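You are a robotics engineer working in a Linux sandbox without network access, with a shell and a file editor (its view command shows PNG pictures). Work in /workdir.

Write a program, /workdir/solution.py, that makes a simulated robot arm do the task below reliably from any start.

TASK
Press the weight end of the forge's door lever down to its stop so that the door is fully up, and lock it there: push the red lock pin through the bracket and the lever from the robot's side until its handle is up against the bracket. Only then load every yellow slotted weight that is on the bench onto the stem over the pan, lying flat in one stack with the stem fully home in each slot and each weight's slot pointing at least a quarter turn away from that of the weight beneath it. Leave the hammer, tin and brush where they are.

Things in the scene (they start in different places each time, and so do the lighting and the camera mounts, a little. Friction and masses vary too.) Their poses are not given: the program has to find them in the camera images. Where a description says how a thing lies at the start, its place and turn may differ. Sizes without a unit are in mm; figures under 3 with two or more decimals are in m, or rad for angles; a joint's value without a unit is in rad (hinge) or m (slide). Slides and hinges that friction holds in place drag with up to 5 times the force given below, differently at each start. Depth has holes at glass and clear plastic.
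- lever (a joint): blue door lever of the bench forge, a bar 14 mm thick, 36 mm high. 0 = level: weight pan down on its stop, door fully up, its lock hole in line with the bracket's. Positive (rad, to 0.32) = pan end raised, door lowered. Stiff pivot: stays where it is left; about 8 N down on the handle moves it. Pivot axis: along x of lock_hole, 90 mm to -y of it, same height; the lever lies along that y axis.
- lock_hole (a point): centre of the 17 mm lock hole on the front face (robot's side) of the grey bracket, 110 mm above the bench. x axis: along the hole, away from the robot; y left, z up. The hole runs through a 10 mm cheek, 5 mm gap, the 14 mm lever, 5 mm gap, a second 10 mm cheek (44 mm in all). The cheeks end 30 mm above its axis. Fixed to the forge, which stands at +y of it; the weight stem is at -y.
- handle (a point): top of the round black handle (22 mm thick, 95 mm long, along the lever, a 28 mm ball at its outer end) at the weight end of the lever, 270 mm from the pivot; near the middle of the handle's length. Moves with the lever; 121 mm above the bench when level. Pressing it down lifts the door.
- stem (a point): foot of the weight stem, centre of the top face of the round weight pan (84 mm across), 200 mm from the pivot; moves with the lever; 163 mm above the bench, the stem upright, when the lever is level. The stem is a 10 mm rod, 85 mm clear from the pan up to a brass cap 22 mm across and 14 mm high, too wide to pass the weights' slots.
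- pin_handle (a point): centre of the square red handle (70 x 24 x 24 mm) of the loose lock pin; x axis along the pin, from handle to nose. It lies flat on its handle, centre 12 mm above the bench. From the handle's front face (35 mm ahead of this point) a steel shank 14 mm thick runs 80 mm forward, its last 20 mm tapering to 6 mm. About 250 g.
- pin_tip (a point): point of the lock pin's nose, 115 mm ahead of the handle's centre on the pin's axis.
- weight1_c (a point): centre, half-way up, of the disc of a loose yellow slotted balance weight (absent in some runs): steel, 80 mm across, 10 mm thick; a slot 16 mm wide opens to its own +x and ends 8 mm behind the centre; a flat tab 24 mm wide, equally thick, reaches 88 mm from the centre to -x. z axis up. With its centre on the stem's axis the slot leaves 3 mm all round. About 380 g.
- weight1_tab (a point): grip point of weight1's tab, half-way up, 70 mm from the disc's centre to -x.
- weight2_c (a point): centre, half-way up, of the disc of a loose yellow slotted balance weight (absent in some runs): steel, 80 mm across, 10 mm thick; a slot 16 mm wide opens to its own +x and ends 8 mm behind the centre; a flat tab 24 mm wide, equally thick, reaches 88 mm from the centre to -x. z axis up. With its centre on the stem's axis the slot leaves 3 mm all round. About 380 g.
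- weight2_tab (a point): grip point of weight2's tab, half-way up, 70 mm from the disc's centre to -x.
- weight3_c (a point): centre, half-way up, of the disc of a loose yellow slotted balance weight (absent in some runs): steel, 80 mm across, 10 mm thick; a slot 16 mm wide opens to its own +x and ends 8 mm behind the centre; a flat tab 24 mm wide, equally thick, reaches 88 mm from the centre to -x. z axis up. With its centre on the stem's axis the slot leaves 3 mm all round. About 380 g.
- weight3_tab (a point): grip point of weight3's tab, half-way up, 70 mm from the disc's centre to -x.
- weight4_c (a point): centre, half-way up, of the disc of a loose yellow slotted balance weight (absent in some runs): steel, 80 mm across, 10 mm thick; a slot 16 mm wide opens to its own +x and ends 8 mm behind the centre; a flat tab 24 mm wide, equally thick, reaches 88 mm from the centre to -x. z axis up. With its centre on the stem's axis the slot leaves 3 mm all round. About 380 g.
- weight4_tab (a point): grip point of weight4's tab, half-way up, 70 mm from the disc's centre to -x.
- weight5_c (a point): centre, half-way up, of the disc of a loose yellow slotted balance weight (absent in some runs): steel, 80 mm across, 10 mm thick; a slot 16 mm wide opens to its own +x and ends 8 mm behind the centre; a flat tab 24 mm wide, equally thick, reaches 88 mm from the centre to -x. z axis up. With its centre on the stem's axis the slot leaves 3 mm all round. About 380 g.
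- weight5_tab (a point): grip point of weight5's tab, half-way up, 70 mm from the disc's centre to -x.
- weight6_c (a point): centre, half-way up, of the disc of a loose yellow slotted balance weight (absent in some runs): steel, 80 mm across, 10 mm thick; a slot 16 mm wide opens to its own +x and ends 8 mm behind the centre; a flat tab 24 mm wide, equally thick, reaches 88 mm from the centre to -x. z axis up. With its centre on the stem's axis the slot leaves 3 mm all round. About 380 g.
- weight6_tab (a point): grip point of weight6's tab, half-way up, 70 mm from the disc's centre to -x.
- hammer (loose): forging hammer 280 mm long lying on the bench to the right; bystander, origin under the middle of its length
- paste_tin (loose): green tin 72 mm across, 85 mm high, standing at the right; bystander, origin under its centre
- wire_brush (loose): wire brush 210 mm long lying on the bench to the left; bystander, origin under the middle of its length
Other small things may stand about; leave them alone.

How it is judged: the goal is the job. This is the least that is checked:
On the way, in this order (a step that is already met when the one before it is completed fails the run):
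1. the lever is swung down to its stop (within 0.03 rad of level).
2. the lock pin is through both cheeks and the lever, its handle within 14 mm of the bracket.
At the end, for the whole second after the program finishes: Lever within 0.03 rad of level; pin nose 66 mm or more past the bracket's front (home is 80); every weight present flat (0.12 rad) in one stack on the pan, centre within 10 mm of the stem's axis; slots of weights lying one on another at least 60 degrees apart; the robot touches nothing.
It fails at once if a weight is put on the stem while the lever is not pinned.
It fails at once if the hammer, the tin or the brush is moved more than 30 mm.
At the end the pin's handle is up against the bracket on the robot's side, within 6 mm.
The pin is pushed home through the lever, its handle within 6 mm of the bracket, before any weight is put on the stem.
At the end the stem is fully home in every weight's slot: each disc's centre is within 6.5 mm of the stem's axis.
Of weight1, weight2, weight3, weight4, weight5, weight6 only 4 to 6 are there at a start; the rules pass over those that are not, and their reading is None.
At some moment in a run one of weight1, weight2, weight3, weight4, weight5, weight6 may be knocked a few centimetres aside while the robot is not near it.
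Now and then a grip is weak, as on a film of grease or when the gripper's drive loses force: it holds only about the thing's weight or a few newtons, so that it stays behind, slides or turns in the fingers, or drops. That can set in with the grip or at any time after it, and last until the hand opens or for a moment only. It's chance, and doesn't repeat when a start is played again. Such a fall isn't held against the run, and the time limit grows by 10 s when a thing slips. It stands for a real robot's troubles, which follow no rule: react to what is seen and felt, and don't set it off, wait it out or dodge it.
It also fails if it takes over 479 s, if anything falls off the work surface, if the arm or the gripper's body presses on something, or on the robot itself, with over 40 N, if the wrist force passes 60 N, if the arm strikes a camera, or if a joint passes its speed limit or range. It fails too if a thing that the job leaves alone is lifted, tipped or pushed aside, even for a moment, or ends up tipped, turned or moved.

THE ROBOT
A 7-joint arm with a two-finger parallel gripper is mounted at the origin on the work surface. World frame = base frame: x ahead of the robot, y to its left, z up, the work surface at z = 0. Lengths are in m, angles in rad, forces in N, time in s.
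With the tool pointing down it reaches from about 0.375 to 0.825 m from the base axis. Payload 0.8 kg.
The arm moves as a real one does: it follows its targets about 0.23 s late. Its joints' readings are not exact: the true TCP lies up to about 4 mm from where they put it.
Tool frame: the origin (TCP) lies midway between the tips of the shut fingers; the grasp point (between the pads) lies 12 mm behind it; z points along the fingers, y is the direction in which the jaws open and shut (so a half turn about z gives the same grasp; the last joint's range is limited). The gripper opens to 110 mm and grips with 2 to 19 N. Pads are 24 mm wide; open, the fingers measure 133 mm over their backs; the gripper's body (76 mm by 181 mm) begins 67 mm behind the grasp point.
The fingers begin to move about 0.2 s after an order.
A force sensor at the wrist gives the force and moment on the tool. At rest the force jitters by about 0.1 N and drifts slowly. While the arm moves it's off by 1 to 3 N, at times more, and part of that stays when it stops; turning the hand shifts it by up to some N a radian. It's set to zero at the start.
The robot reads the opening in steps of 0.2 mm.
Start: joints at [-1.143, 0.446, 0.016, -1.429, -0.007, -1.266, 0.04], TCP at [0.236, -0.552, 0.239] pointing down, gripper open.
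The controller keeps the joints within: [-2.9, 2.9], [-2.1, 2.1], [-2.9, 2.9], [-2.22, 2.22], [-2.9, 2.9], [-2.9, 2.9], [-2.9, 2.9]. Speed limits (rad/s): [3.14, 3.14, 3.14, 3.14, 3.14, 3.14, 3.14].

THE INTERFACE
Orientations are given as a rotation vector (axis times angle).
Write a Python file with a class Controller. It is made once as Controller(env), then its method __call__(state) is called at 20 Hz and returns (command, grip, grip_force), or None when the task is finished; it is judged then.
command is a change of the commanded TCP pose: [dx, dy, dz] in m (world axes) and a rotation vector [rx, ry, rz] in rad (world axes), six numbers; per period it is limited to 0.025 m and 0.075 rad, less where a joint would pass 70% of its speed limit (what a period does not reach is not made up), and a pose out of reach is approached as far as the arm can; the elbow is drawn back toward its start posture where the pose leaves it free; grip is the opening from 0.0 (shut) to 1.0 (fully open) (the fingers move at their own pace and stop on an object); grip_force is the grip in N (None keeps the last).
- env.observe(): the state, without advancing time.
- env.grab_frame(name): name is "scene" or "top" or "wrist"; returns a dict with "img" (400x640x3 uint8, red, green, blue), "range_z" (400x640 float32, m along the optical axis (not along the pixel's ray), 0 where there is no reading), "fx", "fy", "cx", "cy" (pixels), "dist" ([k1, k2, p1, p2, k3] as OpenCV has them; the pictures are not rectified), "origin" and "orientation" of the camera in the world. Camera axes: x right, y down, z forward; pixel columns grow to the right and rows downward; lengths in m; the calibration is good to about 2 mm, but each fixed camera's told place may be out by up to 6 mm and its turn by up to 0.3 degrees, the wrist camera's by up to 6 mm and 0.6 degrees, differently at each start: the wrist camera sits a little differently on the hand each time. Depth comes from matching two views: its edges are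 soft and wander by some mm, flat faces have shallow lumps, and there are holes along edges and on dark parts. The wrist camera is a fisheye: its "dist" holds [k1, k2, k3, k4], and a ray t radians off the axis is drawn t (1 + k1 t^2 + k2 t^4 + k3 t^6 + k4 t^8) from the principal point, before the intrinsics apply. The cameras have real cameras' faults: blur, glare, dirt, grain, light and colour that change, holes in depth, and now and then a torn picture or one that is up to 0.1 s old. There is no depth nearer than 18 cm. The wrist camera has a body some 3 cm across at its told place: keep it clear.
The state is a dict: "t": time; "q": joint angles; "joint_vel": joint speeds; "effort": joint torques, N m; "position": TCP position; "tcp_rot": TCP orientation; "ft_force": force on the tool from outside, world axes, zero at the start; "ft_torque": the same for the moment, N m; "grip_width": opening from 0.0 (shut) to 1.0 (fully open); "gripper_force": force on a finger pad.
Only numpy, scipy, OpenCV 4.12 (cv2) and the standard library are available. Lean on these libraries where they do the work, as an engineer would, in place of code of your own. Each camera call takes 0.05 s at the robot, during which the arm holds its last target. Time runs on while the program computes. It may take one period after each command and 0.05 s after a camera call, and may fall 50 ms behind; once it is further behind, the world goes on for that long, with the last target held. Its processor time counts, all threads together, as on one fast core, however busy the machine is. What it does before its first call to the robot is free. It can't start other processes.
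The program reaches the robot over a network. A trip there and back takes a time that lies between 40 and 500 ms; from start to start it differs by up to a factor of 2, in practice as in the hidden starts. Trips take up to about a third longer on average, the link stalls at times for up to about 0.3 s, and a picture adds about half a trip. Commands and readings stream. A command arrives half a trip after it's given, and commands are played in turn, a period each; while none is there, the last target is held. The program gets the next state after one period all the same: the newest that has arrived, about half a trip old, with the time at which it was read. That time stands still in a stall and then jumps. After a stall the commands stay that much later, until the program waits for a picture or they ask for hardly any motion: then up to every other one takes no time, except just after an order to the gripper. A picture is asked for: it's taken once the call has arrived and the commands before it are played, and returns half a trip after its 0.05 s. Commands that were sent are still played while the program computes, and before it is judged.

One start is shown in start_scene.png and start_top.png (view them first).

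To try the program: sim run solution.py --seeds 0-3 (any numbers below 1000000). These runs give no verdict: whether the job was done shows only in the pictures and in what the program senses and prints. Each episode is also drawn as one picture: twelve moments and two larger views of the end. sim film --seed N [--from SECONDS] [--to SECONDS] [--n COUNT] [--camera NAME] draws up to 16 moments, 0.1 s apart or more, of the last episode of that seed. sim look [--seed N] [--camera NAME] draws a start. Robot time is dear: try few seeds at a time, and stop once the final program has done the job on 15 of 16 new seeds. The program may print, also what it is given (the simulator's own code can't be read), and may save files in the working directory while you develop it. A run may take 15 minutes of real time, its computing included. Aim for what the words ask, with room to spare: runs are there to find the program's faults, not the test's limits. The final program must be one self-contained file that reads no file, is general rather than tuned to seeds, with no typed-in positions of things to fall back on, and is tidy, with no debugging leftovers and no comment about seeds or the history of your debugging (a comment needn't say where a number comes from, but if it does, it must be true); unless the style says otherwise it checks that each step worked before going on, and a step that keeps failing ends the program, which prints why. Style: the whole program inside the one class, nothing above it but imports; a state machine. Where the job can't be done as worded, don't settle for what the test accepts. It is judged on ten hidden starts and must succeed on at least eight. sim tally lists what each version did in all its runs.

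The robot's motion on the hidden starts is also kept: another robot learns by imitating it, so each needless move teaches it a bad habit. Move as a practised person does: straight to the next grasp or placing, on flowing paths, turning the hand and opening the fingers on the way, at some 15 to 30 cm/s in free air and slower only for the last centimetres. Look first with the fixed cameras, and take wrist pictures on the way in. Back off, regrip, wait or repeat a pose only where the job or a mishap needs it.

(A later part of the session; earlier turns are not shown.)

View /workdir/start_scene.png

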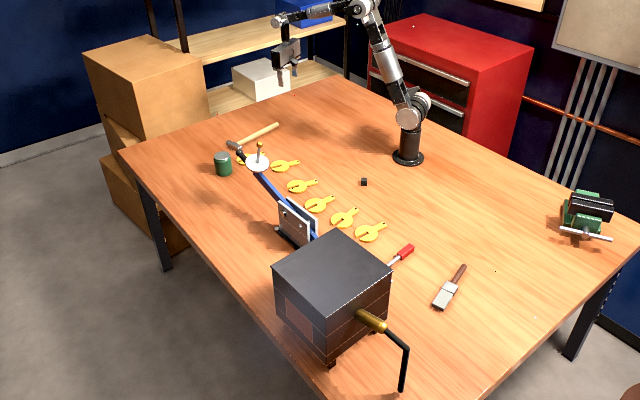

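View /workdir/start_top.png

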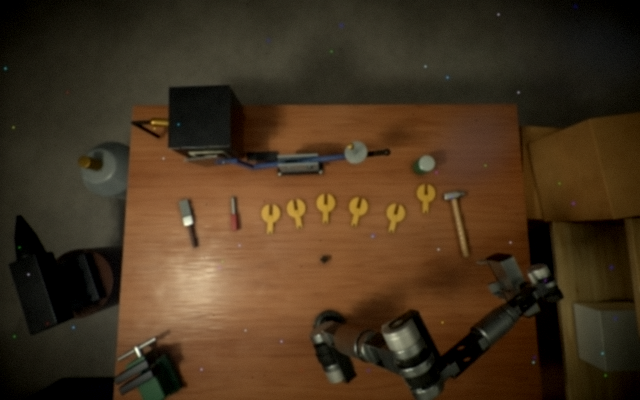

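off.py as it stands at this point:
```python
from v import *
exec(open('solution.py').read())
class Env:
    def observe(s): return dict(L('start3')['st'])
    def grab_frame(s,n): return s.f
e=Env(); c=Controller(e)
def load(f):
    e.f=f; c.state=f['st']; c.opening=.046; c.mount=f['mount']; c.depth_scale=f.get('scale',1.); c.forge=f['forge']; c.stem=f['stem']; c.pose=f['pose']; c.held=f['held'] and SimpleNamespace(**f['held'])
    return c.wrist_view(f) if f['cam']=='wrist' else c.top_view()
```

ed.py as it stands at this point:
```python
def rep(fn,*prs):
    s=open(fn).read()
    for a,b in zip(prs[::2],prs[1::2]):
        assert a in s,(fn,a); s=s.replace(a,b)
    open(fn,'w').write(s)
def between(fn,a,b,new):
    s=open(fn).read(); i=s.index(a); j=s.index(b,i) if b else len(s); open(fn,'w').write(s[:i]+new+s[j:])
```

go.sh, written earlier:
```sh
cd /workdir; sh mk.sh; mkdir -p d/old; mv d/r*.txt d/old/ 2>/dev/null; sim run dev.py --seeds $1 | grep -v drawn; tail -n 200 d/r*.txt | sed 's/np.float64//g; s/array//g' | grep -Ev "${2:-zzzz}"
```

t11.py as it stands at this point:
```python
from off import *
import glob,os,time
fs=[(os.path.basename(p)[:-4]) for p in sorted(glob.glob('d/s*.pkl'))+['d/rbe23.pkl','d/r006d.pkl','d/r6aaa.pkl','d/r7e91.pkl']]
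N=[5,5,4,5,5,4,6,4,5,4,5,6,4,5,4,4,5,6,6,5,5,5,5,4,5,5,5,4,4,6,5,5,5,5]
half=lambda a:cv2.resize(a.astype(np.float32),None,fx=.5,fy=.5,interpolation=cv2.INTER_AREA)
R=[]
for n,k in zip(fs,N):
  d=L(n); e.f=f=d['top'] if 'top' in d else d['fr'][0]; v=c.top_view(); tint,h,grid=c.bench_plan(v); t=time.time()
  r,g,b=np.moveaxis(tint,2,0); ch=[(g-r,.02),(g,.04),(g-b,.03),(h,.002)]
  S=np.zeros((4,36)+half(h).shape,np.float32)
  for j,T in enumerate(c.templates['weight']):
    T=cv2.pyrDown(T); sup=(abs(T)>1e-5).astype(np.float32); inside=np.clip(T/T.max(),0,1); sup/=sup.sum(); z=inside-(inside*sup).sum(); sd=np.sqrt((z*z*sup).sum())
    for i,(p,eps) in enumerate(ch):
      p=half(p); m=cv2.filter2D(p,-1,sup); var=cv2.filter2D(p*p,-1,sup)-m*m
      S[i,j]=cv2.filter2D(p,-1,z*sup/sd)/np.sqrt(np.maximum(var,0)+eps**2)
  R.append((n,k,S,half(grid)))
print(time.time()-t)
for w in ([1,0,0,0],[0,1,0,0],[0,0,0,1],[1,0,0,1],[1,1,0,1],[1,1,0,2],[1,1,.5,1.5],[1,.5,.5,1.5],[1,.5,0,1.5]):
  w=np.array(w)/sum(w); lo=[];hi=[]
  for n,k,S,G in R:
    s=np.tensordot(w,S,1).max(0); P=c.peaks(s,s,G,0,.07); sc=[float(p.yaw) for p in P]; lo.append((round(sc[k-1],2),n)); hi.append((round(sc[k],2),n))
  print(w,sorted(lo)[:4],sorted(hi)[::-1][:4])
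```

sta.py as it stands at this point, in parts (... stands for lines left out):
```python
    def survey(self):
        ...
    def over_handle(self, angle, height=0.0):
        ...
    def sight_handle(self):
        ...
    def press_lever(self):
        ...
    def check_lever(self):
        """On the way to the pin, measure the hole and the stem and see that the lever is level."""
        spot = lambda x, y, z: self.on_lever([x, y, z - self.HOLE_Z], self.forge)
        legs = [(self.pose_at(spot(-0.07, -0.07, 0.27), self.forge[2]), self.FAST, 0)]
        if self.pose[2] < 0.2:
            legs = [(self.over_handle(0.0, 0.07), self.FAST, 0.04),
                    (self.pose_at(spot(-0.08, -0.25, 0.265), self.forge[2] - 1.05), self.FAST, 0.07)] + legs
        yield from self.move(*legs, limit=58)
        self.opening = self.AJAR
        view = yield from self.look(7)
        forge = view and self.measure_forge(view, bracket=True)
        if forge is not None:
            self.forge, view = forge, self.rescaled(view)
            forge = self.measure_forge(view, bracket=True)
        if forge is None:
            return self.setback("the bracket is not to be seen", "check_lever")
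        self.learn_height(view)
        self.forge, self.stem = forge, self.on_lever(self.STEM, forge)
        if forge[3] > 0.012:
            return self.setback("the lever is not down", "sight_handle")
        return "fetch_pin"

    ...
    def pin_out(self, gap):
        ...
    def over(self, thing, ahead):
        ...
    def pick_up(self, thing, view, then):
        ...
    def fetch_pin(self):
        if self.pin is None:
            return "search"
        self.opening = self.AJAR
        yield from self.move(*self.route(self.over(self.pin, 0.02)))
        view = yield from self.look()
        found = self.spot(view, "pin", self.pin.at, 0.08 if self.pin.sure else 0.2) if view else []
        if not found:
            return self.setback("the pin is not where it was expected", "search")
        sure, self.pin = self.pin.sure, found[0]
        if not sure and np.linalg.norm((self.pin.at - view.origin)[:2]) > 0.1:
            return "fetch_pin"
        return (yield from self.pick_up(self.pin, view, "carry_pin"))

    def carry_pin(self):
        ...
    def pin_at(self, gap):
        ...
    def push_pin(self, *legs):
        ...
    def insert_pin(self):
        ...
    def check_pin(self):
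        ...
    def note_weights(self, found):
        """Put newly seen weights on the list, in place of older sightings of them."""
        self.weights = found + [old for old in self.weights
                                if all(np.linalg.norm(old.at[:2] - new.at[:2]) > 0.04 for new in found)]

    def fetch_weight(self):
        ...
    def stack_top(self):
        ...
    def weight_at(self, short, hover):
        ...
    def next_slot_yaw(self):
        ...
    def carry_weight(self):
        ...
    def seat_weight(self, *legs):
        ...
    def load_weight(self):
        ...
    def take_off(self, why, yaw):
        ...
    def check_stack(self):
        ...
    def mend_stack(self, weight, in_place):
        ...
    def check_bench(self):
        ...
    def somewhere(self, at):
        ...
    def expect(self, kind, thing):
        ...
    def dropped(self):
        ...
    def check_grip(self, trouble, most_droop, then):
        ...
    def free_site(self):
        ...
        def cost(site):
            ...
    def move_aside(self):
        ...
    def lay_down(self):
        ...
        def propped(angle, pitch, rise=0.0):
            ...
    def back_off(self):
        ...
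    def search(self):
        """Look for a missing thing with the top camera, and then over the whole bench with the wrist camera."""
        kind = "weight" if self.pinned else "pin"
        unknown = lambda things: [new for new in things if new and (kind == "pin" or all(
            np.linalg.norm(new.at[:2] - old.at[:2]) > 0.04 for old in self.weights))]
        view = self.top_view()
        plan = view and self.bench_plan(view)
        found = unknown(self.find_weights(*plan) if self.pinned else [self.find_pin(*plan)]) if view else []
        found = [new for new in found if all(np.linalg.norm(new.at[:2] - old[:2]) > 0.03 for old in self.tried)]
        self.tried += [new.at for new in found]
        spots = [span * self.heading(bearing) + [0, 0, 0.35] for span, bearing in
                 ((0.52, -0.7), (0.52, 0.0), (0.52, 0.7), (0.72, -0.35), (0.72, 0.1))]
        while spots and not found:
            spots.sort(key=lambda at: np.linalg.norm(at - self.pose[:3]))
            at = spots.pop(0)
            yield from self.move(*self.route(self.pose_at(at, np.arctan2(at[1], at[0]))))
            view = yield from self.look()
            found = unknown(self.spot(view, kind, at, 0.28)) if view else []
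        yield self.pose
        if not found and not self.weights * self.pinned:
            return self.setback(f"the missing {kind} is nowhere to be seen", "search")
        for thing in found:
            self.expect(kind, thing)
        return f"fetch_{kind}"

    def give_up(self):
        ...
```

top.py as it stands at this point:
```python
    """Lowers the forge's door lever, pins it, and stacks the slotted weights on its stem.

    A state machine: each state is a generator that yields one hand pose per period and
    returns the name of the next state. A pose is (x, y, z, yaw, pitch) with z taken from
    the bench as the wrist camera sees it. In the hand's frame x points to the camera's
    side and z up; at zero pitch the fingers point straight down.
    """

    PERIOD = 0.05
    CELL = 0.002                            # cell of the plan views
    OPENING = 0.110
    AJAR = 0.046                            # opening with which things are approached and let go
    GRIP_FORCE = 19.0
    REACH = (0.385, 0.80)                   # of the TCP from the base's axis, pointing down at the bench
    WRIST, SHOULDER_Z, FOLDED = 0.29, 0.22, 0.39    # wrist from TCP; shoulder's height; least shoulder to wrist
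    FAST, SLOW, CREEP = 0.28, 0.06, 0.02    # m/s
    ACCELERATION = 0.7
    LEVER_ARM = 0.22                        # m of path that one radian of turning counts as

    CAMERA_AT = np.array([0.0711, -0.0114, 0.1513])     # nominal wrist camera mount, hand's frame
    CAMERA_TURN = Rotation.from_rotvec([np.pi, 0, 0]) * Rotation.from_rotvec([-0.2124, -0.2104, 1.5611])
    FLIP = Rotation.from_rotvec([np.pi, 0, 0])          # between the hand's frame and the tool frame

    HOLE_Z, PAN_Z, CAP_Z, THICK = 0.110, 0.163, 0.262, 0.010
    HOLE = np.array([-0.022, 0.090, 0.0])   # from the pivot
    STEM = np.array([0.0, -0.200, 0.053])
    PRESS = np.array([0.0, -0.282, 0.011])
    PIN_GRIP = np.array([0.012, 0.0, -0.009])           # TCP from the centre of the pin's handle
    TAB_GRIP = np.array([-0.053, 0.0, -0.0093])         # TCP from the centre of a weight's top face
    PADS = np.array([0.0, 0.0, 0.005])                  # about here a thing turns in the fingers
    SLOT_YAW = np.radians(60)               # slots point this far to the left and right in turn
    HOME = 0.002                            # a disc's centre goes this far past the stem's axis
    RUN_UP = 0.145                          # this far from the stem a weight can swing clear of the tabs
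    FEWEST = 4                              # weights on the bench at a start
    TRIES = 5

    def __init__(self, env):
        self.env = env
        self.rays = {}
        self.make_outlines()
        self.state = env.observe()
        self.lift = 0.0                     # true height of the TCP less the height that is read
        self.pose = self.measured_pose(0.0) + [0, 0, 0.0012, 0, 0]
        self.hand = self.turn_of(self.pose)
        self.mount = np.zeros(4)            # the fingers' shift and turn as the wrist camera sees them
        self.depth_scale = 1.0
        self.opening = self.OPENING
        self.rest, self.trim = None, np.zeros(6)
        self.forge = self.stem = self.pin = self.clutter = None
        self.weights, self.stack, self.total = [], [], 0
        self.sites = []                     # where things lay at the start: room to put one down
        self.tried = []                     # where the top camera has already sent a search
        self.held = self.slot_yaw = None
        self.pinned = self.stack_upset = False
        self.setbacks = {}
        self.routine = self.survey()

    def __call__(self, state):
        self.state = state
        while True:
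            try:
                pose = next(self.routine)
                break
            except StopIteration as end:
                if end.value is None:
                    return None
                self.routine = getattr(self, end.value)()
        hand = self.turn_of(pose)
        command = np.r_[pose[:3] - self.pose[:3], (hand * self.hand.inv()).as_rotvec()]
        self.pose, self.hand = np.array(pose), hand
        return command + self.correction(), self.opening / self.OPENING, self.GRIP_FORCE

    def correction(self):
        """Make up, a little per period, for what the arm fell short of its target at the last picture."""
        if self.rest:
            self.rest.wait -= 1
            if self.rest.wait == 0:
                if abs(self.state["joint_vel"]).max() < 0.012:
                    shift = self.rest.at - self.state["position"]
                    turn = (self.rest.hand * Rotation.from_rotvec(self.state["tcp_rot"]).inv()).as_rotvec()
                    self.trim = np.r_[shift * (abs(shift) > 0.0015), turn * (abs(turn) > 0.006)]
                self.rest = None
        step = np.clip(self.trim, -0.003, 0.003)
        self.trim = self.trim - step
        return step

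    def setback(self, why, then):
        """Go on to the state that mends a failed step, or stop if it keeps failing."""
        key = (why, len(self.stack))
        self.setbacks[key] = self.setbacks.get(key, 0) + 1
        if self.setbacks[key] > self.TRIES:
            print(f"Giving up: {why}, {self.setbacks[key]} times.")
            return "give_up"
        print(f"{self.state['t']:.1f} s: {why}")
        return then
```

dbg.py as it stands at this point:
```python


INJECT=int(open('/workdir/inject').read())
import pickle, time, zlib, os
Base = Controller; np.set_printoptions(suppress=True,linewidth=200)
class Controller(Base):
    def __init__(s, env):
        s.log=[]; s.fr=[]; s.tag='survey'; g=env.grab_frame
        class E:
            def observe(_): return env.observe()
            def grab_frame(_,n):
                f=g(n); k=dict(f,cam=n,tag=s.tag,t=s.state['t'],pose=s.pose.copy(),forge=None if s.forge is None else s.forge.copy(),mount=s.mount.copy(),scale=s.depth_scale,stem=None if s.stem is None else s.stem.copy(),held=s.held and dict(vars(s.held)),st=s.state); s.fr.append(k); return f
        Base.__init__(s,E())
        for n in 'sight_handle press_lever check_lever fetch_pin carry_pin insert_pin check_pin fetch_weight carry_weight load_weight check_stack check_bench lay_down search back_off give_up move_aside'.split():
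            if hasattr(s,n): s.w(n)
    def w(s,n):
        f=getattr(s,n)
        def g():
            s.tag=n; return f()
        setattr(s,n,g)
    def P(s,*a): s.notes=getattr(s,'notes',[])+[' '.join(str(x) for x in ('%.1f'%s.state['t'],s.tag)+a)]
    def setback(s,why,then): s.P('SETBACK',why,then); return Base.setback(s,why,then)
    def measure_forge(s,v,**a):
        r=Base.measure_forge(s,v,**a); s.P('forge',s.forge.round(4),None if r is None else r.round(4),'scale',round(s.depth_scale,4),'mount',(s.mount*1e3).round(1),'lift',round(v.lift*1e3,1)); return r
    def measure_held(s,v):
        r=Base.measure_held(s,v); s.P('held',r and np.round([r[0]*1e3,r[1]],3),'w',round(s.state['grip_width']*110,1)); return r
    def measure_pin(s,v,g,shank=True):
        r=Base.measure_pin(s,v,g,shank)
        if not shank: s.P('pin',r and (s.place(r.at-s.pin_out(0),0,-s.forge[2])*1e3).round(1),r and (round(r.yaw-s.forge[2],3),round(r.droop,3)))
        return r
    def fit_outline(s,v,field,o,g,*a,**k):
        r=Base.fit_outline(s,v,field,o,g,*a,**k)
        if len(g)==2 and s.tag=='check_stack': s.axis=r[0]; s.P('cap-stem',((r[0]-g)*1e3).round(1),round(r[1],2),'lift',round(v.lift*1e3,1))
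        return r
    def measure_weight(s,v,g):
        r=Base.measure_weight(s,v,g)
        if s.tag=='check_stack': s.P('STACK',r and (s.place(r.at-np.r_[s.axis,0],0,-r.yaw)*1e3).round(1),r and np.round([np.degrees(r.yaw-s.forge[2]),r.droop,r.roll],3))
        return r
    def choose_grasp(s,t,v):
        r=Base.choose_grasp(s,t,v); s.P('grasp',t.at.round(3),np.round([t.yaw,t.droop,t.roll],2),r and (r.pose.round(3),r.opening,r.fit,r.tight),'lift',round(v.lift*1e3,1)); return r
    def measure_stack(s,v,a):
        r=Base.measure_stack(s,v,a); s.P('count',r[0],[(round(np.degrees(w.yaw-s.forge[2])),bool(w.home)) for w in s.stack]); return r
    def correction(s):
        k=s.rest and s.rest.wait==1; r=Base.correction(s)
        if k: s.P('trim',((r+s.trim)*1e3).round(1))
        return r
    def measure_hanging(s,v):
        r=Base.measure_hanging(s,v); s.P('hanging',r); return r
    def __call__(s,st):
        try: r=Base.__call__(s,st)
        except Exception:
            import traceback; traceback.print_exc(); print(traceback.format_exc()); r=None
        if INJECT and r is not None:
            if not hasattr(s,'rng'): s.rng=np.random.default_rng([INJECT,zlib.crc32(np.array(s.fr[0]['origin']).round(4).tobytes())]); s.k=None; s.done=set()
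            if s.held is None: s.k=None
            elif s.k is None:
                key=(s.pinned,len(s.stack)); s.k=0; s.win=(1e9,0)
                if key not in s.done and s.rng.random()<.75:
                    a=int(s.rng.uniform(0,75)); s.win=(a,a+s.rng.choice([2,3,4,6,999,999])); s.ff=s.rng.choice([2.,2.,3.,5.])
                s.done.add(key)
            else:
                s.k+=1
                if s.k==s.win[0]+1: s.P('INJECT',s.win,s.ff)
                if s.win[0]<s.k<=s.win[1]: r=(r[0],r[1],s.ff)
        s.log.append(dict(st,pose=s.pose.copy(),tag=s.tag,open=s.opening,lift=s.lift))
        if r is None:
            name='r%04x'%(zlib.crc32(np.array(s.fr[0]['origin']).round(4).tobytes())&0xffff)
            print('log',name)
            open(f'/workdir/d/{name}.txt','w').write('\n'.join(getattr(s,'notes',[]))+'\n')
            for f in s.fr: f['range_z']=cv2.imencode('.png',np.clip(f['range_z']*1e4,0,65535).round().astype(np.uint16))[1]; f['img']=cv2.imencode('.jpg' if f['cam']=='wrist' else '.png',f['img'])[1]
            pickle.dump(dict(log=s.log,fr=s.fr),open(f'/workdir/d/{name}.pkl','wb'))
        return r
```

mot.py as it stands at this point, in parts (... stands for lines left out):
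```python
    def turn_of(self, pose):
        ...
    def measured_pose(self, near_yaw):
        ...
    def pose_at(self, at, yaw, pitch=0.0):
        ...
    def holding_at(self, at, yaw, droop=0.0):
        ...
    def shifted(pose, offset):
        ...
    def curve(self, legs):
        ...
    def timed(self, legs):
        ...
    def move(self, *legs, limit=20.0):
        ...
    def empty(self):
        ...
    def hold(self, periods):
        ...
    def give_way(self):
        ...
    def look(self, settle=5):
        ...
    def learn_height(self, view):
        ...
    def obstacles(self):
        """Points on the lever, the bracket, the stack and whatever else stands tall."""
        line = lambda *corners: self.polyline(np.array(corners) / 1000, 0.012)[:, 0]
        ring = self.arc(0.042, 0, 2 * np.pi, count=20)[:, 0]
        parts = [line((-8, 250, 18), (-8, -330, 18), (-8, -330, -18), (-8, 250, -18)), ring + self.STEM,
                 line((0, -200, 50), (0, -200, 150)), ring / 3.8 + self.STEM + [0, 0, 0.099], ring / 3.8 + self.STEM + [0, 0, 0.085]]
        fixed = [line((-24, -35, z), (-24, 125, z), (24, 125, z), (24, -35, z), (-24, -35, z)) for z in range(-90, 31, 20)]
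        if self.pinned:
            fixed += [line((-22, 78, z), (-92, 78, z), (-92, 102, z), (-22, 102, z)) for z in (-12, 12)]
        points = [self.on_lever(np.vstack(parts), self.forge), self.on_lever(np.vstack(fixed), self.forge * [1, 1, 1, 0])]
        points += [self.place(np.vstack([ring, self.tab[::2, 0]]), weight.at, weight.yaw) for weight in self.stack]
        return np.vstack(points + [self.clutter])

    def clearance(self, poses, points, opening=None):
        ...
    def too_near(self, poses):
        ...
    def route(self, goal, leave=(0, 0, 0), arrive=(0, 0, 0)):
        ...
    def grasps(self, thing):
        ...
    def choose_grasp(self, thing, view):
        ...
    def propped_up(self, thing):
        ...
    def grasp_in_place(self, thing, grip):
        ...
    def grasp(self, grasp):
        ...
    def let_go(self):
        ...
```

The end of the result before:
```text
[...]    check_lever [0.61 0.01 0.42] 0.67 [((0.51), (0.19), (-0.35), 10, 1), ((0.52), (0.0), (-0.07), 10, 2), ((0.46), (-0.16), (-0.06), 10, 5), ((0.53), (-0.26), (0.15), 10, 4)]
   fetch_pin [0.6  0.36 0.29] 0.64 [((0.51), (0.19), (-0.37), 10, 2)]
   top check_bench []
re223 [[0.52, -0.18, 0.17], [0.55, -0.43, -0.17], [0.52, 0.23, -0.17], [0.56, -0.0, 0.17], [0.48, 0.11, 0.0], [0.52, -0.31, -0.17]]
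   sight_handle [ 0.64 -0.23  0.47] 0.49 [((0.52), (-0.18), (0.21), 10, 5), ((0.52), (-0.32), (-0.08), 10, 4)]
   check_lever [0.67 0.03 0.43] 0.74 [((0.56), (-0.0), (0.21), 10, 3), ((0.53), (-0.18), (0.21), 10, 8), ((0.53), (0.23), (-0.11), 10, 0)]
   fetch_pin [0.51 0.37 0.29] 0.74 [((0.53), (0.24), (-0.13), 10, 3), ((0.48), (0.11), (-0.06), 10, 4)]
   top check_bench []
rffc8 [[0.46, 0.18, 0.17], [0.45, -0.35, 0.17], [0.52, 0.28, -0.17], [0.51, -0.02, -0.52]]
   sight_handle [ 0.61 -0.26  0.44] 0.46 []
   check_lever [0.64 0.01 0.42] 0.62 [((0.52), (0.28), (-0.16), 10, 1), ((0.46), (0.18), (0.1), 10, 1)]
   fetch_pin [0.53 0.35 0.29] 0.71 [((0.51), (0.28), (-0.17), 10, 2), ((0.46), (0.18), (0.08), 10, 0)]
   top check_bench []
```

```bash
cd /workdir && python3 - <<'E'
from off import *
ims=[]
for n in 's6d87','s6c90':
  d=L(n); e.f=f=d['top']; v=c.top_view(); B=c.bench_plan(v); W=c.find_weights(*B); P=c.find_pin(*B); print(c.find_forge(v),P.at,[w.at.round(2) for w in W], list(d))
  im=up(bgr(f),2.5)
  for w in W: cv2.circle(im,tuple((c.project(v,w.at[None])[0]*2.5).astype(int).tolist()),28,(0,0,255))
  ims.append(im[280:650,350:1350])
cv2.imwrite('a.png',np.vstack(ims))
E
```

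View /workdir/a.png

```text
[ 0.7068  0.0844 -0.0568  0.2194] [0.468 0.382 0.01 ] [array([ 0.51, -0.44,  0.01]), array([ 0.53, -0.2 ,  0.01]), array([0.54, 0.03, 0.01])] ['top']
[ 0.6975  0.1361 -0.067   0.2616] [0.492 0.35  0.01 ] [array([ 0.58, -0.26,  0.01]), array([ 0.53, -0.02,  0.01]), array([0.49, 0.14, 0.01])] ['top']
```

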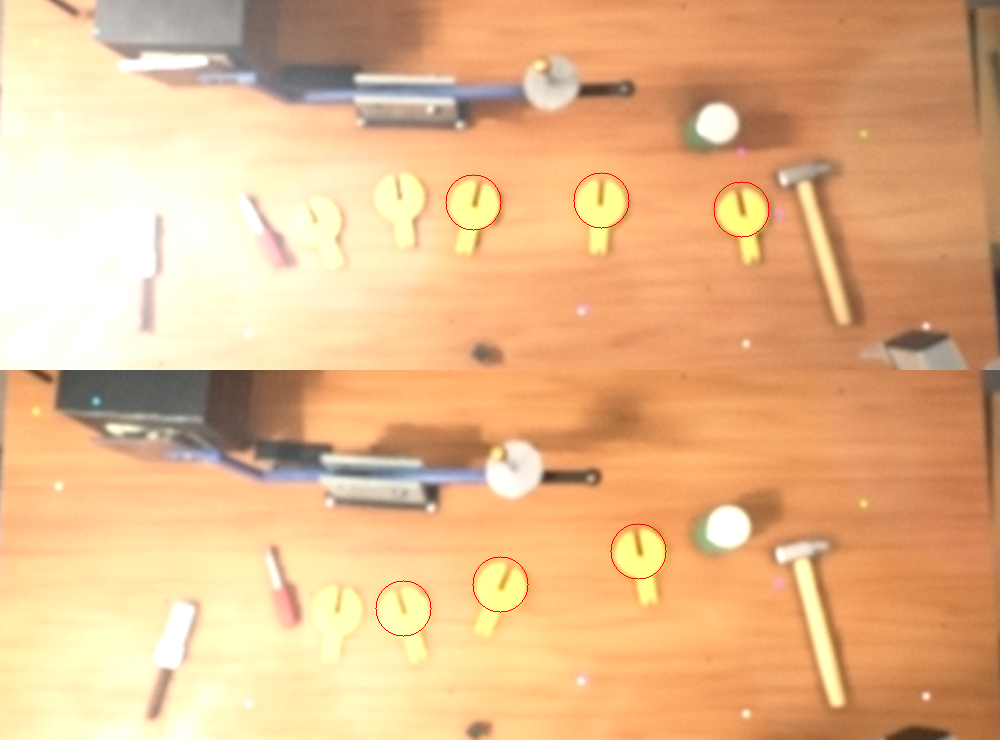

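```bash
cd /workdir && python3 - <<'E'
s=open('t11.py').read()
s=s[:s.index('for w in (')]+'''
def rpt(name,fn):
  lo=[];hi=[]
  for n,k,S,G in R:
    s=fn(S).max(0); P=c.peaks(s,s,G,0,.07); sc=[float(p.yaw) for p in P]; lo.append((round(sc[k-1],2),n)); hi.append((round(sc[k],2),n))
  print(name,sorted(lo)[:5],sorted(hi)[::-1][:4])
rpt('base',lambda S:(S[0]+S[1]+S[3])/3)
rpt('best2',lambda S:(S[:3].sum(0)-S[:3].min(0)+S[3])/3)
rpt('maxg',lambda S:(S[0]+np.maximum(S[1],S[2])+S[3])/3)
rpt('maxgr',lambda S:(S[1]+np.maximum(S[0],S[2])+S[3])/3)
rpt('max',lambda S:(S[:3].max(0)+S[3])/2)
rpt('all',lambda S:S.mean(0))
rpt('gb',lambda S:(S[0]+S[2]+S[3])/3)
rpt('mx2',lambda S:(np.maximum(S[0],S[2])+S[3])/2)
'''
open('t13.py','w').write(s)
E
python3 t13.py
```

```text
1.5976581573486328
base [(0.52, 's6d87'), (0.55, 's6c90'), (0.69, 'r7e91'), (0.69, 's1109'), (0.69, 'sfc73')] [(0.58, 'rbe23'), (0.57, 's6414'), (0.57, 's4c92'), (0.56, 'sca27')]
best2 [(0.52, 's6d87'), (0.55, 's6c90'), (0.69, 'r7e91'), (0.69, 'sfc73'), (0.71, 's1109')] [(0.58, 'rbe23'), (0.57, 's6414'), (0.57, 's4c92'), (0.56, 'sca27')]
maxg [(0.52, 's6d87'), (0.55, 's6c90'), (0.69, 'r7e91'), (0.69, 's1109'), (0.69, 'sfc73')] [(0.58, 'rbe23'), (0.57, 's6414'), (0.57, 's4c92'), (0.56, 'sca27')]
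maxgr [(0.52, 's6d87'), (0.55, 's6c90'), (0.69, 'r7e91'), (0.69, 'sfc73'), (0.71, 's1109')] [(0.58, 'rbe23'), (0.57, 's6414'), (0.57, 's4c92'), (0.56, 'sca27')]
max [(0.54, 's6d87'), (0.59, 's6c90'), (0.66, 'sfc73'), (0.69, 'r7e91'), (0.69, 'rbe23')] [(0.63, 's4c92'), (0.62, 'start5'), (0.62, 'sca27'), (0.61, 'sbedc')]
all [(0.32, 's6c90'), (0.32, 's6d87'), (0.44, 's18b1'), (0.44, 'sea06'), (0.45, 'r6aaa')] [(0.47, 's3855'), (0.41, 's54ee'), (0.41, 's1b5d'), (0.39, 'start4')]
gb [(0.29, 's6d87'), (0.3, 's6c90'), (0.34, 'r6aaa'), (0.34, 'sea06'), (0.35, 's18b1')] [(0.43, 's1b5d'), (0.39, 's3855'), (0.38, 'start5'), (0.37, 's54ee')]
mx2 [(0.54, 's6d87'), (0.59, 's6c90'), (0.62, 's1109'), (0.66, 'rbe23'), (0.66, 's1b5d')] [(0.63, 's4c92'), (0.62, 'start5'), (0.62, 'sca27'), (0.61, 'sbedc')]
```

```bash
cd /workdir && python3 - <<'E'
from off import *
ims=[]
for n in 's6d87','s6c90':
  d=L(n); e.f=f=d['top']; v=c.top_view(); t,h,g=c.bench_plan(v)
  for p in (t[...,0]*2,t[...,1]*2,t[...,2]*2,h*40): ims.append(np.clip(128+p[90:230,80:620]*200,0,255).astype(np.uint8))
cv2.imwrite('a.png',up(np.hstack([np.vstack(ims[:4]),np.vstack(ims[4:])]),1.4))
E
```

View /workdir/a.png

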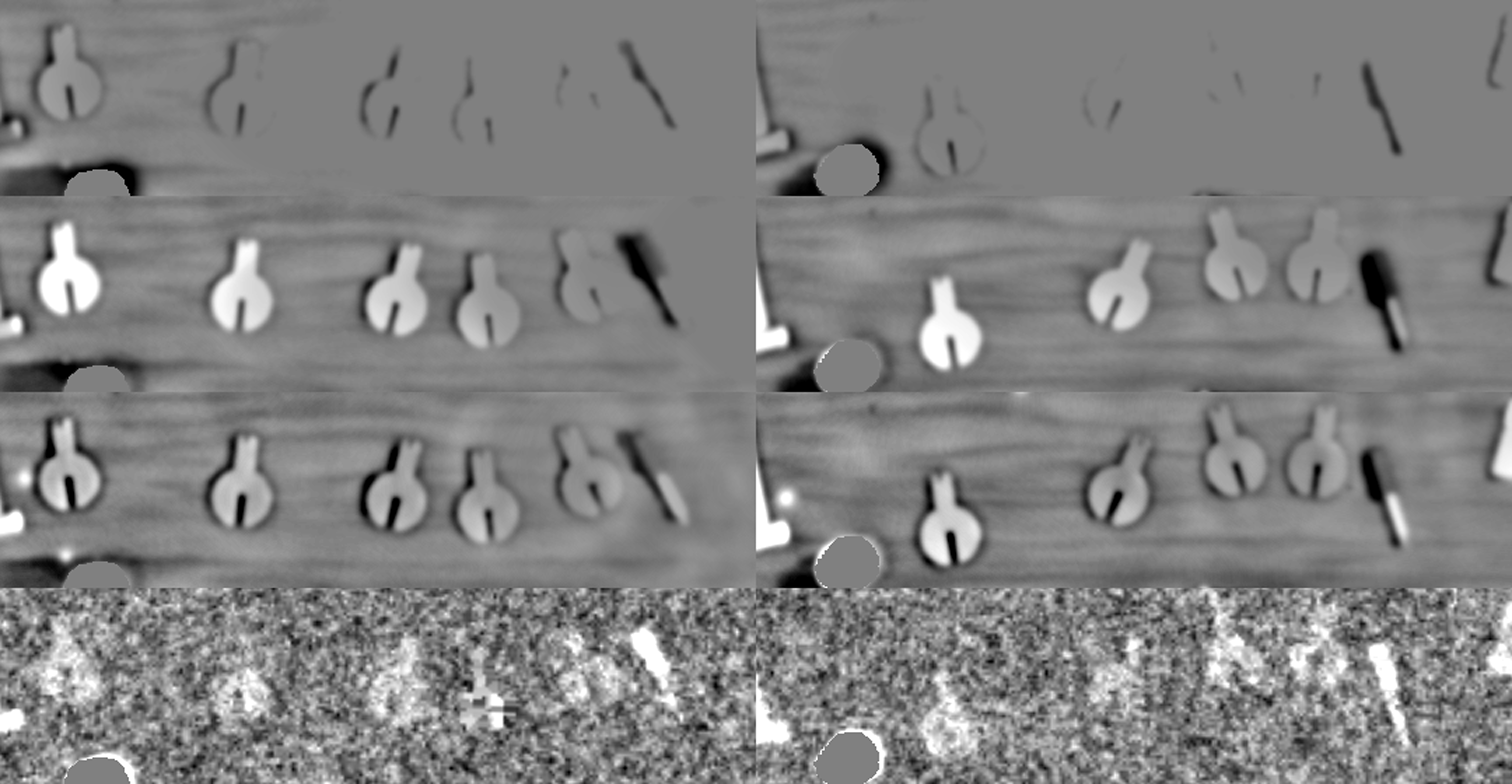

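```bash
cd /workdir && sed -i 's/ch=\[(g-r,.02),(g,.04),(g-b,.03),(h,.002)\]/ch=[(np.clip(g-r,-.03,1),.02),(np.clip(g,-.05,1),.03),(np.clip(b,-.08,1),.03),(np.clip(h,-.01,.012),.002)]/' t13.py && cat >> t13.py <<'E'
rpt('col',lambda S:(S[0]+S[1])/2)
rpt('221',lambda S:(2*S[0]+2*S[1]+S[3])/5)
rpt('2211',lambda S:(2*S[0]+2*S[1]+S[2]+S[3])/6)
E
python3 t13.py
```

```text
1.5513744354248047
base [(0.5, 's6d87'), (0.57, 's6c90'), (0.7, 's1109'), (0.71, 'r7e91'), (0.71, 'sfc73')] [(0.57, 's4c92'), (0.56, 'rbe23'), (0.55, 's7396'), (0.55, 's6c90')]
best2 [(0.55, 's6d87'), (0.61, 's6c90'), (0.71, 'r7e91'), (0.71, 'sfc73'), (0.74, 'start2')] [(0.58, 's6414'), (0.58, 's4c92'), (0.57, 'start5'), (0.57, 'start3')]
maxg [(0.55, 's6d87'), (0.61, 's6c90'), (0.7, 's1109'), (0.71, 'r7e91'), (0.71, 'sfc73')] [(0.58, 's6414'), (0.58, 's4c92'), (0.57, 'start5'), (0.57, 'start3')]
maxgr [(0.51, 's6d87'), (0.58, 's6c90'), (0.71, 'r7e91'), (0.71, 'sfc73'), (0.74, 'start2')] [(0.57, 's4c92'), (0.56, 'rbe23'), (0.55, 's7396'), (0.55, 's6c90')]
max [(0.57, 's6d87'), (0.63, 's6c90'), (0.69, 'sfc73'), (0.7, 'r7e91'), (0.7, 'rbe23')] [(0.59, 'start5'), (0.59, 'sca27'), (0.59, 's4c92'), (0.59, 's2c49')]
all [(0.5, 's6d87'), (0.58, 's6c90'), (0.66, 's54ee'), (0.66, 'sfc73'), (0.7, 's1b5d')] [(0.56, 's7396'), (0.56, 's6414'), (0.56, 's54ee'), (0.56, 's4c92')]
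gb [(0.55, 's6d87'), (0.6, 's54ee'), (0.61, 's6c90'), (0.61, 'sfc73'), (0.63, 's1b5d')] [(0.58, 's6414'), (0.58, 's4c92'), (0.57, 'start5'), (0.57, 'start3')]
mx2 [(0.57, 's6d87'), (0.63, 's6c90'), (0.67, 'sfc73'), (0.68, 's2228'), (0.68, 's6414')] [(0.59, 'start5'), (0.59, 'sca27'), (0.59, 's4c92'), (0.59, 's2c49')]
col [(0.5, 's6d87'), (0.55, 's6c90'), (0.74, 's1109'), (0.78, 'r7e91'), (0.78, 'sfc73')] [(0.59, 'start3'), (0.59, 's54ee'), (0.58, 'rbe23'), (0.57, 's3855')]
221 [(0.5, 's6d87'), (0.56, 's6c90'), (0.72, 's1109'), (0.73, 'r7e91'), (0.74, 'sfc73')] [(0.57, 'rbe23'), (0.56, 's7396'), (0.56, 's54ee'), (0.56, 's4c92')]
2211 [(0.5, 's6d87'), (0.57, 's6c90'), (0.7, 'sfc73'), (0.73, 's54ee'), (0.74, 'r7e91')] [(0.57, 'rbe23'), (0.56, 's7396'), (0.56, 's6414'), (0.56, 's54ee')]
```

```bash
cd /workdir && python3 - <<'E'
from ed import *
rep('sta.py','''            return self.setback("the lever is not down", "sight_handle")
''','''            return self.setback("the lever is not down", "sight_handle")
        self.recount(view, view.origin, 0.33)
''')
rep('sta.py','''        sure, self.pin = self.pin.sure, found[0]
''','''        sure, self.pin = self.pin.sure, found[0]
        self.recount(view, self.pin.at - [0, 0.1, 0], 0.16)
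''')
rep('sta.py','''if all(np.linalg.norm(old.at[:2] - new.at[:2]) > 0.04 for new in found)]
''','''if all(np.linalg.norm(old.at[:2] - new.at[:2]) > 0.06 for new in found)]

    def recount(self, view, centre, radius):
        """Look through a wrist picture for weights that glare has hidden from the top camera."""
        self.note_weights(self.spot(view, "weight", centre, radius))
        self.total = max(self.total, len(self.weights))
''')
rep('sta.py','self.recount(view, self.pin.at - [0, 0.1, 0], 0.16)','self.recount(view, self.pin.at, 0.2)')
rep('sta.py','''nowhere to be seen", "search")''','''nowhere to be seen", "search", tries=1)''')
rep('top.py','def setback(self, why, then):','def setback(self, why, then, tries=TRIES):')
rep('top.py','> self.TRIES:','> tries:')
rep('dbg.py','def setback(s,why,then): s.P(\'SETBACK\',why,then); return Base.setback(s,why,then)','def setback(s,why,then,**k): s.P(\'SETBACK\',why,then); return Base.setback(s,why,then,**k)')
rep('mot.py','''        if self.pinned:
            fixed +=''','''        fixed += [line((-16, 230, z), (-16, 450, z)) for z in range(-90, 101, 30)]      # the door and its link
        fixed += [line((-16, 260, z), (-16, 450, z)) for z in range(120, 201, 20)]
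        if self.pinned:
            fixed +=''')
rep('mot.py','Points on the lever, the bracket, the stack and','Points on the lever, the bracket, the door, the stack and')
rep('dbg.py','    def measure_hanging','''    def recount(s,*a):
        n=len(s.weights); Base.recount(s,*a); s.P('recount',n,len(s.weights))
    def measure_hanging''')
E
echo 1 > inject; sh go.sh 6-9 'cap-stem|forge|trim'
```

```text
seed 6: ran (99.89 s, 3.96 s of it while the program computed)
  peaks (forces smoothed over 0.04 s; joint_speed as a share of its limit): {'wrist_N': 21.34, 'joint_speed': 0.38}
  printed:
    79.5 s: the weight does not sit right in the fingers
    Done: lever pinned, 5 weights on the stem.
    log r6aaa
seed 7: ran (117.82 s, 4.15 s of it while the program computed)
  peaks (forces smoothed over 0.04 s; joint_speed as a share of its limit): {'wrist_N': 43.01, 'joint_speed': 0.41}
  printed:
    62.4 s: the weight does not go on
    74.8 s: the weight was not seated
    Done: lever pinned, 5 weights on the stem.
    log r006d
seed 8: ran (160.36 s, 8.33 s of it while the program computed)
  peaks (forces smoothed over 0.04 s; joint_speed as a share of its limit): {'wrist_N': 34.03, 'joint_speed': 0.42}
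  printed:
    41.4 s: the weight does not sit right in the fingers
    63.6 s: the weight does not sit right in the fingers
    75.8 s: the weight does not sit right in the fingers
    97.1 s: the weight slipped out
    120.2 s: the weight does not sit right in the fingers
    127.6 s: a weight is not where it was expected
    144.6 s: the missing weight is nowhere to be seen
    Giving up: the missing weight is nowhere to be seen, 2 times.
    log rbe23
seed 9: ran (144.92 s, 6.87 s of it while the program computed)
  peaks (forces smoothed over 0.04 s; joint_speed as a share of its limit): {'wrist_N': 21.94, 'joint_speed': 0.4}
  printed:
    45.5 s: the weight slipped out
    67.7 s: a weight is not where it was expected
    96.1 s: the weight does not sit right in the fingers
    123.3 s: the weight slipped out
    Done: lever pinned, 5 weights on the stem.
    log r7e91
4 run
==> d/r006d.txt <==
13.0 check_lever recount 5 5
16.6 fetch_pin recount 5 5
16.6 fetch_pin grasp [0.5   0.361 0.012] [-0.04 -0.    0.  ] (([ 0.512,  0.361,  0.003, -0.035, -0.004]), 0.046, True, np.False_) lift -2.2
21.8 carry_pin held [-0.635 -0.067] w 23.9
24.1 insert_pin INJECT (72, np.int64(75)) 3.0
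25.5 check_pin pin [ 1.9  0.3 -4.4] ((0.01), (-0.079))
28.6 fetch_weight grasp [ 0.552 -0.158  0.01 ] [-0.12  0.   -0.  ] (([ 0.5  , -0.152,  0.001, -0.117,  0.   ]), 0.046, True, np.False_) lift -2.2
34.0 carry_weight held [0.124 0.   ] w 23.9
35.8 load_weight INJECT (72, np.int64(1071)) 2.0
37.3 check_stack STACK [  1.1   0.2 173.1] [60.764  0.    -0.001]
37.3 check_stack count 1 []
40.0 fetch_weight grasp [ 0.416 -0.254  0.01 ] [ 0.5 -0.   0. ] (([ 0.369, -0.279,  0.001,  0.503, -0.002]), 0.046, True, np.False_) lift -2.1
46.5 carry_weight held [-0.308  0.003] w 23.9
47.5 load_weight INJECT (73, np.int64(75)) 2.0
49.8 check_stack STACK [  1.6   1.9 183.1] [-59.455  -0.001   0.003]
49.8 check_stack count 2 [(61, True)]
53.1 fetch_weight grasp [ 0.548 -0.43   0.01 ] [-0.16 -0.   -0.  ] (([ 0.496, -0.422,  0.001, -0.158, -0.001]), 0.046, True, np.False_) lift -2.3
58.5 carry_weight held [ 0.183 -0.006] w 23.9
59.0 load_weight INJECT (48, np.int64(52)) 5.0
62.4 load_weight SETBACK the weight does not go on lay_down
63.7 lay_down hanging 0.0
69.0 check_stack STACK None None
69.0 check_stack STACK [ -5.    2.3 183.1] [-43.962  -0.001   0.002]
69.0 check_stack count 2 [(61, True), (-59, True)]
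74.8 check_stack SETBACK the weight was not seated check_stack
75.8 check_stack STACK [  2.1   2.7 183.1] [-59.446  -0.001   0.003]
75.8 check_stack count 2 [(62, True)]
79.3 fetch_weight grasp [ 0.454 -0.229  0.01 ] [ 0.53  0.   -0.  ] (([ 0.409, -0.255,  0.001,  0.53 ,  0.001]), 0.046, True, np.False_) lift -2.1
84.4 carry_weight held [ 0.186 -0.003] w 23.9
87.7 check_stack STACK [  0.9  -0.4 193.1] [61.014  0.001 -0.002]
87.7 check_stack count 3 [(62, True), (-61, True)]
90.9 fetch_weight grasp [0.471 0.173 0.01 ] [0.25 0.   0.  ] (([0.419, 0.16 , 0.001, 0.25 , 0.001]), 0.046, True, np.False_) lift -2.0
96.5 carry_weight held [0.374 0.077] w 23.9
97.6 load_weight INJECT (63, np.int64(66)) 3.0
99.8 check_stack STACK [  2.4   1.8 203.1] [-59.527  -0.001   0.002]
99.8 check_stack count 4 [(66, True), (-61, True), (52, True)]
103.2 fetch_weight grasp [0.531 0.279 0.01 ] [0.26 0.   0.  ] (([0.48 , 0.265, 0.001, 0.257, 0.   ]), 0.046, True, np.False_) lift -2.1
105.7 carry_weight INJECT (0, np.int64(2)) 2.0
109.8 carry_weight held [ 1.1   -0.017] w 23.9
113.0 check_stack STACK [  1.8  -0.7 213.2] [60.964 -0.002  0.002]
113.0 check_stack count 5 [(66, True), (-61, True), (46, True), (-61, True)]

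==> d/r6aaa.txt <==
12.8 check_lever recount 5 5
16.4 fetch_pin recount 5 5
16.4 fetch_pin grasp [0.485 0.368 0.012] [0.35 0.   0.  ] (([0.497, 0.373, 0.003, 0.35 , 0.002]), 0.046, True, np.False_) lift -2.2
21.5 carry_pin held [-0.331 -0.077] w 23.9
21.5 insert_pin INJECT (29, np.int64(31)) 2.0
25.4 check_pin pin [ 1.3  0.3 -4.4] ((-0.011), (-0.077))
27.8 fetch_weight grasp [ 0.542 -0.003  0.01 ] [-0.23 -0.    0.  ] (([ 0.49 ,  0.009,  0.001, -0.23 , -0.   ]), 0.046, True, np.False_) lift -2.1
32.6 carry_weight held [ 0.16  -0.003] w 23.9
35.9 check_stack STACK [  1.2   0.7 173. ] [-59.931   0.001   0.003]
35.9 check_stack count 1 []
38.4 fetch_weight grasp [ 0.535 -0.172  0.01 ] [-0.19 -0.   -0.  ] (([ 0.483, -0.162,  0.001, -0.188, -0.002]), 0.046, True, np.False_) lift -2.1
43.3 carry_weight held [ 0.282 -0.004] w 23.9
45.0 load_weight INJECT (70, np.int64(1069)) 2.0
46.6 check_stack STACK [ -0.3   0.1 183.1] [60.109  0.    -0.   ]
46.6 check_stack count 2 [(-60, True)]
49.4 fetch_weight grasp [ 0.481 -0.282  0.01 ] [ 0.03 -0.   -0.  ] (([ 0.428, -0.284,  0.001,  0.025, -0.001]), 0.046, True, np.False_) lift -2.2
55.4 carry_weight held [-0.179 -0.001] w 23.9
58.6 check_stack STACK [  1.9   1.1 193. ] [-60.049   0.001  -0.002]
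58.6 check_stack count 3 [(-60, True), (60, True)]
61.8 fetch_weight grasp [ 0.524 -0.418  0.01 ] [-0.18 -0.    0.  ] (([ 0.472, -0.408,  0.001, -0.181, -0.001]), 0.046, True, np.False_) lift -2.3
66.8 carry_weight held [ 0.557 -0.004] w 23.9
70.1 check_stack STACK [  1.5   0.1 203. ] [60.41  -0.     0.003]
70.1 check_stack count 4 [(-60, True), (60, True), (-61, True)]
73.4 fetch_weight grasp [0.565 0.368 0.01 ] [0.3 0.  0. ] (([0.514, 0.352, 0.001, 0.299, 0.001]), 0.046, True, np.False_) lift -2.2
76.3 carry_weight INJECT (3, np.int64(1002)) 3.0
79.5 carry_weight held None w 24.1
79.5 carry_weight SETBACK the weight does not sit right in the fingers lay_down
81.0 lay_down hanging 1.6853519294258403
87.4 fetch_weight grasp [0.534 0.003 0.01 ] [-0.17 -0.    0.  ] (([ 0.482,  0.012,  0.001, -0.174, -0.   ]), 0.046, True, np.False_) lift -2.1
92.2 carry_weight held [0.311 0.012] w 23.9
95.4 check_stack STACK [  1.4   1.9 213. ] [-60.073  -0.      0.003]
95.4 check_stack count 5 [(-60, True), (60, True), (-61, True), (61, True)]

==> d/r7e91.txt <==
13.0 check_lever recount 5 5
17.0 fetch_pin recount 5 5
17.0 fetch_pin grasp [0.43  0.432 0.012] [-0.18  0.    0.  ] (([ 0.442,  0.43 ,  0.003, -0.182,  0.002]), 0.046, True, np.False_) lift -1.5
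21.0 carry_pin INJECT (21, np.int64(1020)) 2.0
22.7 carry_pin held [-1.435 -0.067] w 24.1
26.5 check_pin pin [ 1.6  0.1 -4.3] ((0.002), (-0.082))
28.9 fetch_weight grasp [0.568 0.001 0.01 ] [0.03 0.   0.  ] (([ 0.515, -0.   ,  0.001,  0.029,  0.   ]), 0.046, True, np.False_) lift -1.5
34.0 carry_weight held [-0.039 -0.014] w 23.9
37.2 check_stack STACK [  0.7   0.8 173. ] [-59.387  -0.001   0.002]
37.2 check_stack count 1 []
39.8 fetch_weight grasp [ 0.509 -0.189  0.01 ] [-0.54  0.    0.  ] (([ 0.464, -0.162,  0.001, -0.543,  0.   ]), 0.046, True, np.False_) lift -1.4
43.9 carry_weight INJECT (32, np.int64(1031)) 2.0
45.5 carry_weight SETBACK the weight slipped out fetch_weight
50.9 fetch_weight grasp [ 0.512 -0.319  0.018] [-2.31 -0.09  0.04] (([ 0.547, -0.281,  0.004, -2.313, -0.093]), 0.046, True, np.True_) lift -1.7
61.3 carry_weight held [-0.227 -0.02 ] w 23.9
64.5 check_stack STACK [  0.3  -0.4 183.1] [60.804 -0.001 -0.002]
64.5 check_stack count 2 [(-60, True)]
67.7 fetch_weight SETBACK a weight is not where it was expected search
76.2 fetch_weight grasp [ 0.558 -0.374  0.01 ] [-0.43  0.   -0.  ] (([ 0.51 , -0.352,  0.001, -0.433,  0.   ]), 0.046, True, np.False_) lift -1.6
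82.3 carry_weight held [-0.006 -0.021] w 23.9
83.0 load_weight INJECT (67, np.int64(1066)) 2.0
85.5 check_stack STACK [  1.8   1.3 193.1] [-59.519  -0.001  -0.002]
85.5 check_stack count 3 [(-60, True), (61, True)]
88.9 fetch_weight grasp [0.503 0.225 0.01 ] [0.25 0.   0.  ] (([0.451, 0.212, 0.001, 0.253, 0.001]), 0.046, True, np.False_) lift -1.4
93.6 carry_weight INJECT (39, np.int64(1038)) 3.0
96.1 carry_weight held None w 23.9
96.1 carry_weight SETBACK the weight does not sit right in the fingers lay_down
98.0 lay_down hanging 1.611289853232668
104.5 fetch_weight grasp [ 0.563 -0.367  0.01 ] [-0.34 -0.    0.01] (([ 0.513, -0.35 ,  0.001, -0.34 , -0.001]), 0.046, True, np.False_) lift -1.6
110.1 carry_weight held [ 0.1   -0.018] w 23.9
113.3 check_stack STACK [  0.4  -0.4 203. ] [60.502 -0.     0.003]
113.3 check_stack count 4 [(-60, True), (61, True), (-60, True)]
116.9 fetch_weight grasp [0.557 0.299 0.01 ] [ 0.27  0.   -0.  ] (([0.506, 0.284, 0.001, 0.272, 0.001]), 0.046, True, np.False_) lift -1.5
121.3 carry_weight INJECT (33, np.int64(1032)) 2.0
123.3 carry_weight SETBACK the weight slipped out fetch_weight
129.2 fetch_weight grasp [0.387 0.158 0.01 ] [ 2.8 -0.   0. ] (([ 0.437,  0.14 ,  0.001,  2.797, -0.   ]), 0.046, True, np.False_) lift -1.3
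136.6 carry_weight held [-1.048 -0.011] w 23.9
139.8 check_stack STACK [  1.7   1.8 213. ] [-59.571   0.      0.001]
139.8 check_stack count 5 [(-60, True), (61, True), (-60, True), (61, True)]

==> d/rbe23.txt <==
12.7 check_lever recount 5 5
15.9 fetch_pin recount 5 5
15.9 fetch_pin grasp [0.419 0.415 0.012] [-0.15  0.01  0.  ] (([ 0.431,  0.413,  0.003, -0.146,  0.005]), 0.046, True, np.False_) lift -2.7
20.9 carry_pin held [-1.189 -0.071] w 23.9
23.0 insert_pin INJECT (74, np.int64(78)) 5.0
24.7 check_pin pin [ 2.2  0.2 -4.3] ((-0.014), (-0.083))
26.8 fetch_weight grasp [ 0.533 -0.006  0.01 ] [-0.39  0.    0.  ] (([ 0.484,  0.014,  0.001, -0.394,  0.001]), 0.046, True, np.False_) lift -2.7
31.1 carry_weight held [ 0.205 -0.005] w 23.9
32.2 load_weight INJECT (50, np.int64(1049)) 3.0
34.4 check_stack STACK [  1.2   1.3 173. ] [-59.395   0.001   0.004]
34.4 check_stack count 1 []
36.8 fetch_weight grasp [ 0.489 -0.112  0.01 ] [0.06 0.   0.  ] (([ 0.436, -0.115,  0.001,  0.064,  0.002]), 0.046, True, np.False_) lift -2.6
39.4 carry_weight INJECT (10, np.int64(14)) 2.0
41.4 carry_weight held None w 23.4
41.4 carry_weight SETBACK the weight does not sit right in the fingers lay_down
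43.2 lay_down hanging 0.7014697914904499
48.2 fetch_weight grasp [ 0.491 -0.114  0.01 ] [0.01 0.   0.  ] (([ 0.438, -0.115,  0.001,  0.011,  0.   ]), 0.046, True, np.False_) lift -2.6
52.9 carry_weight held [ 0.127 -0.009] w 23.9
56.2 check_stack STACK [  0.5   0.2 183.1] [60.904  0.     0.005]
56.2 check_stack count 2 [(-60, True)]
59.3 fetch_weight grasp [0.471 0.202 0.01 ] [-0.17 -0.    0.  ] (([ 0.419,  0.211,  0.001, -0.165, -0.002]), 0.046, True, np.False_) lift -2.7
62.5 carry_weight INJECT (22, np.int64(25)) 2.0
63.6 carry_weight held None w 23.7
63.6 carry_weight SETBACK the weight does not sit right in the fingers lay_down
65.5 lay_down hanging 1.7679299436317717
71.0 fetch_weight grasp [ 0.508 -0.115  0.01 ] [0.02 0.   0.  ] (([ 0.455, -0.116,  0.001,  0.019,  0.   ]), 0.046, True, np.False_) lift -2.6
75.8 carry_weight held [-0.5   0.23] w 23.7
75.8 carry_weight SETBACK the weight does not sit right in the fingers lay_down
77.6 lay_down hanging 0.0
81.5 fetch_weight grasp [ 0.489 -0.115  0.01 ] [ 0.01 -0.    0.  ] (([ 0.436, -0.116,  0.001,  0.008, -0.001]), 0.046, True, np.False_) lift -2.6
86.2 carry_weight held [ 0.01  -0.004] w 23.9
89.3 check_stack STACK [  2.1   1.8 193.1] [-59.733  -0.001   0.003]
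89.3 check_stack count 3 [(-60, True), (61, True)]
92.4 fetch_weight grasp [ 0.543 -0.229  0.01 ] [ 0.16  0.   -0.  ] (([ 0.49 , -0.238,  0.001,  0.165,  0.   ]), 0.046, True, np.False_) lift -2.7
96.3 carry_weight INJECT (30, np.int64(1029)) 2.0
97.1 carry_weight SETBACK the weight slipped out fetch_weight
101.8 fetch_weight grasp [ 0.482 -0.329  0.01 ] [-2.06 -0.    0.  ] (([ 0.507, -0.283,  0.001, -2.062, -0.   ]), 0.046, True, np.False_) lift -2.9
107.6 carry_weight held [ 0.059 -0.006] w 23.9
110.9 check_stack STACK [  0.7  -0.4 203. ] [60.35  -0.     0.004]
110.9 check_stack count 4 [(-60, True), (61, True), (-60, True)]
114.1 fetch_weight grasp [ 0.462 -0.445  0.01 ] [-0.34 -0.   -0.  ] (([ 0.413, -0.428,  0.001, -0.343, -0.001]), 0.046, True, np.False_) lift -2.9
118.1 carry_weight INJECT (30, np.int64(34)) 3.0
120.2 carry_weight held None w 23.7
120.2 carry_weight SETBACK the weight does not sit right in the fingers lay_down
122.1 lay_down hanging 2.018573194141906
127.6 fetch_weight SETBACK a weight is not where it was expected search
144.6 search SETBACK the missing weight is nowhere to be seen search
158.6 search SETBACK the missing weight is nowhere to be seen search
```

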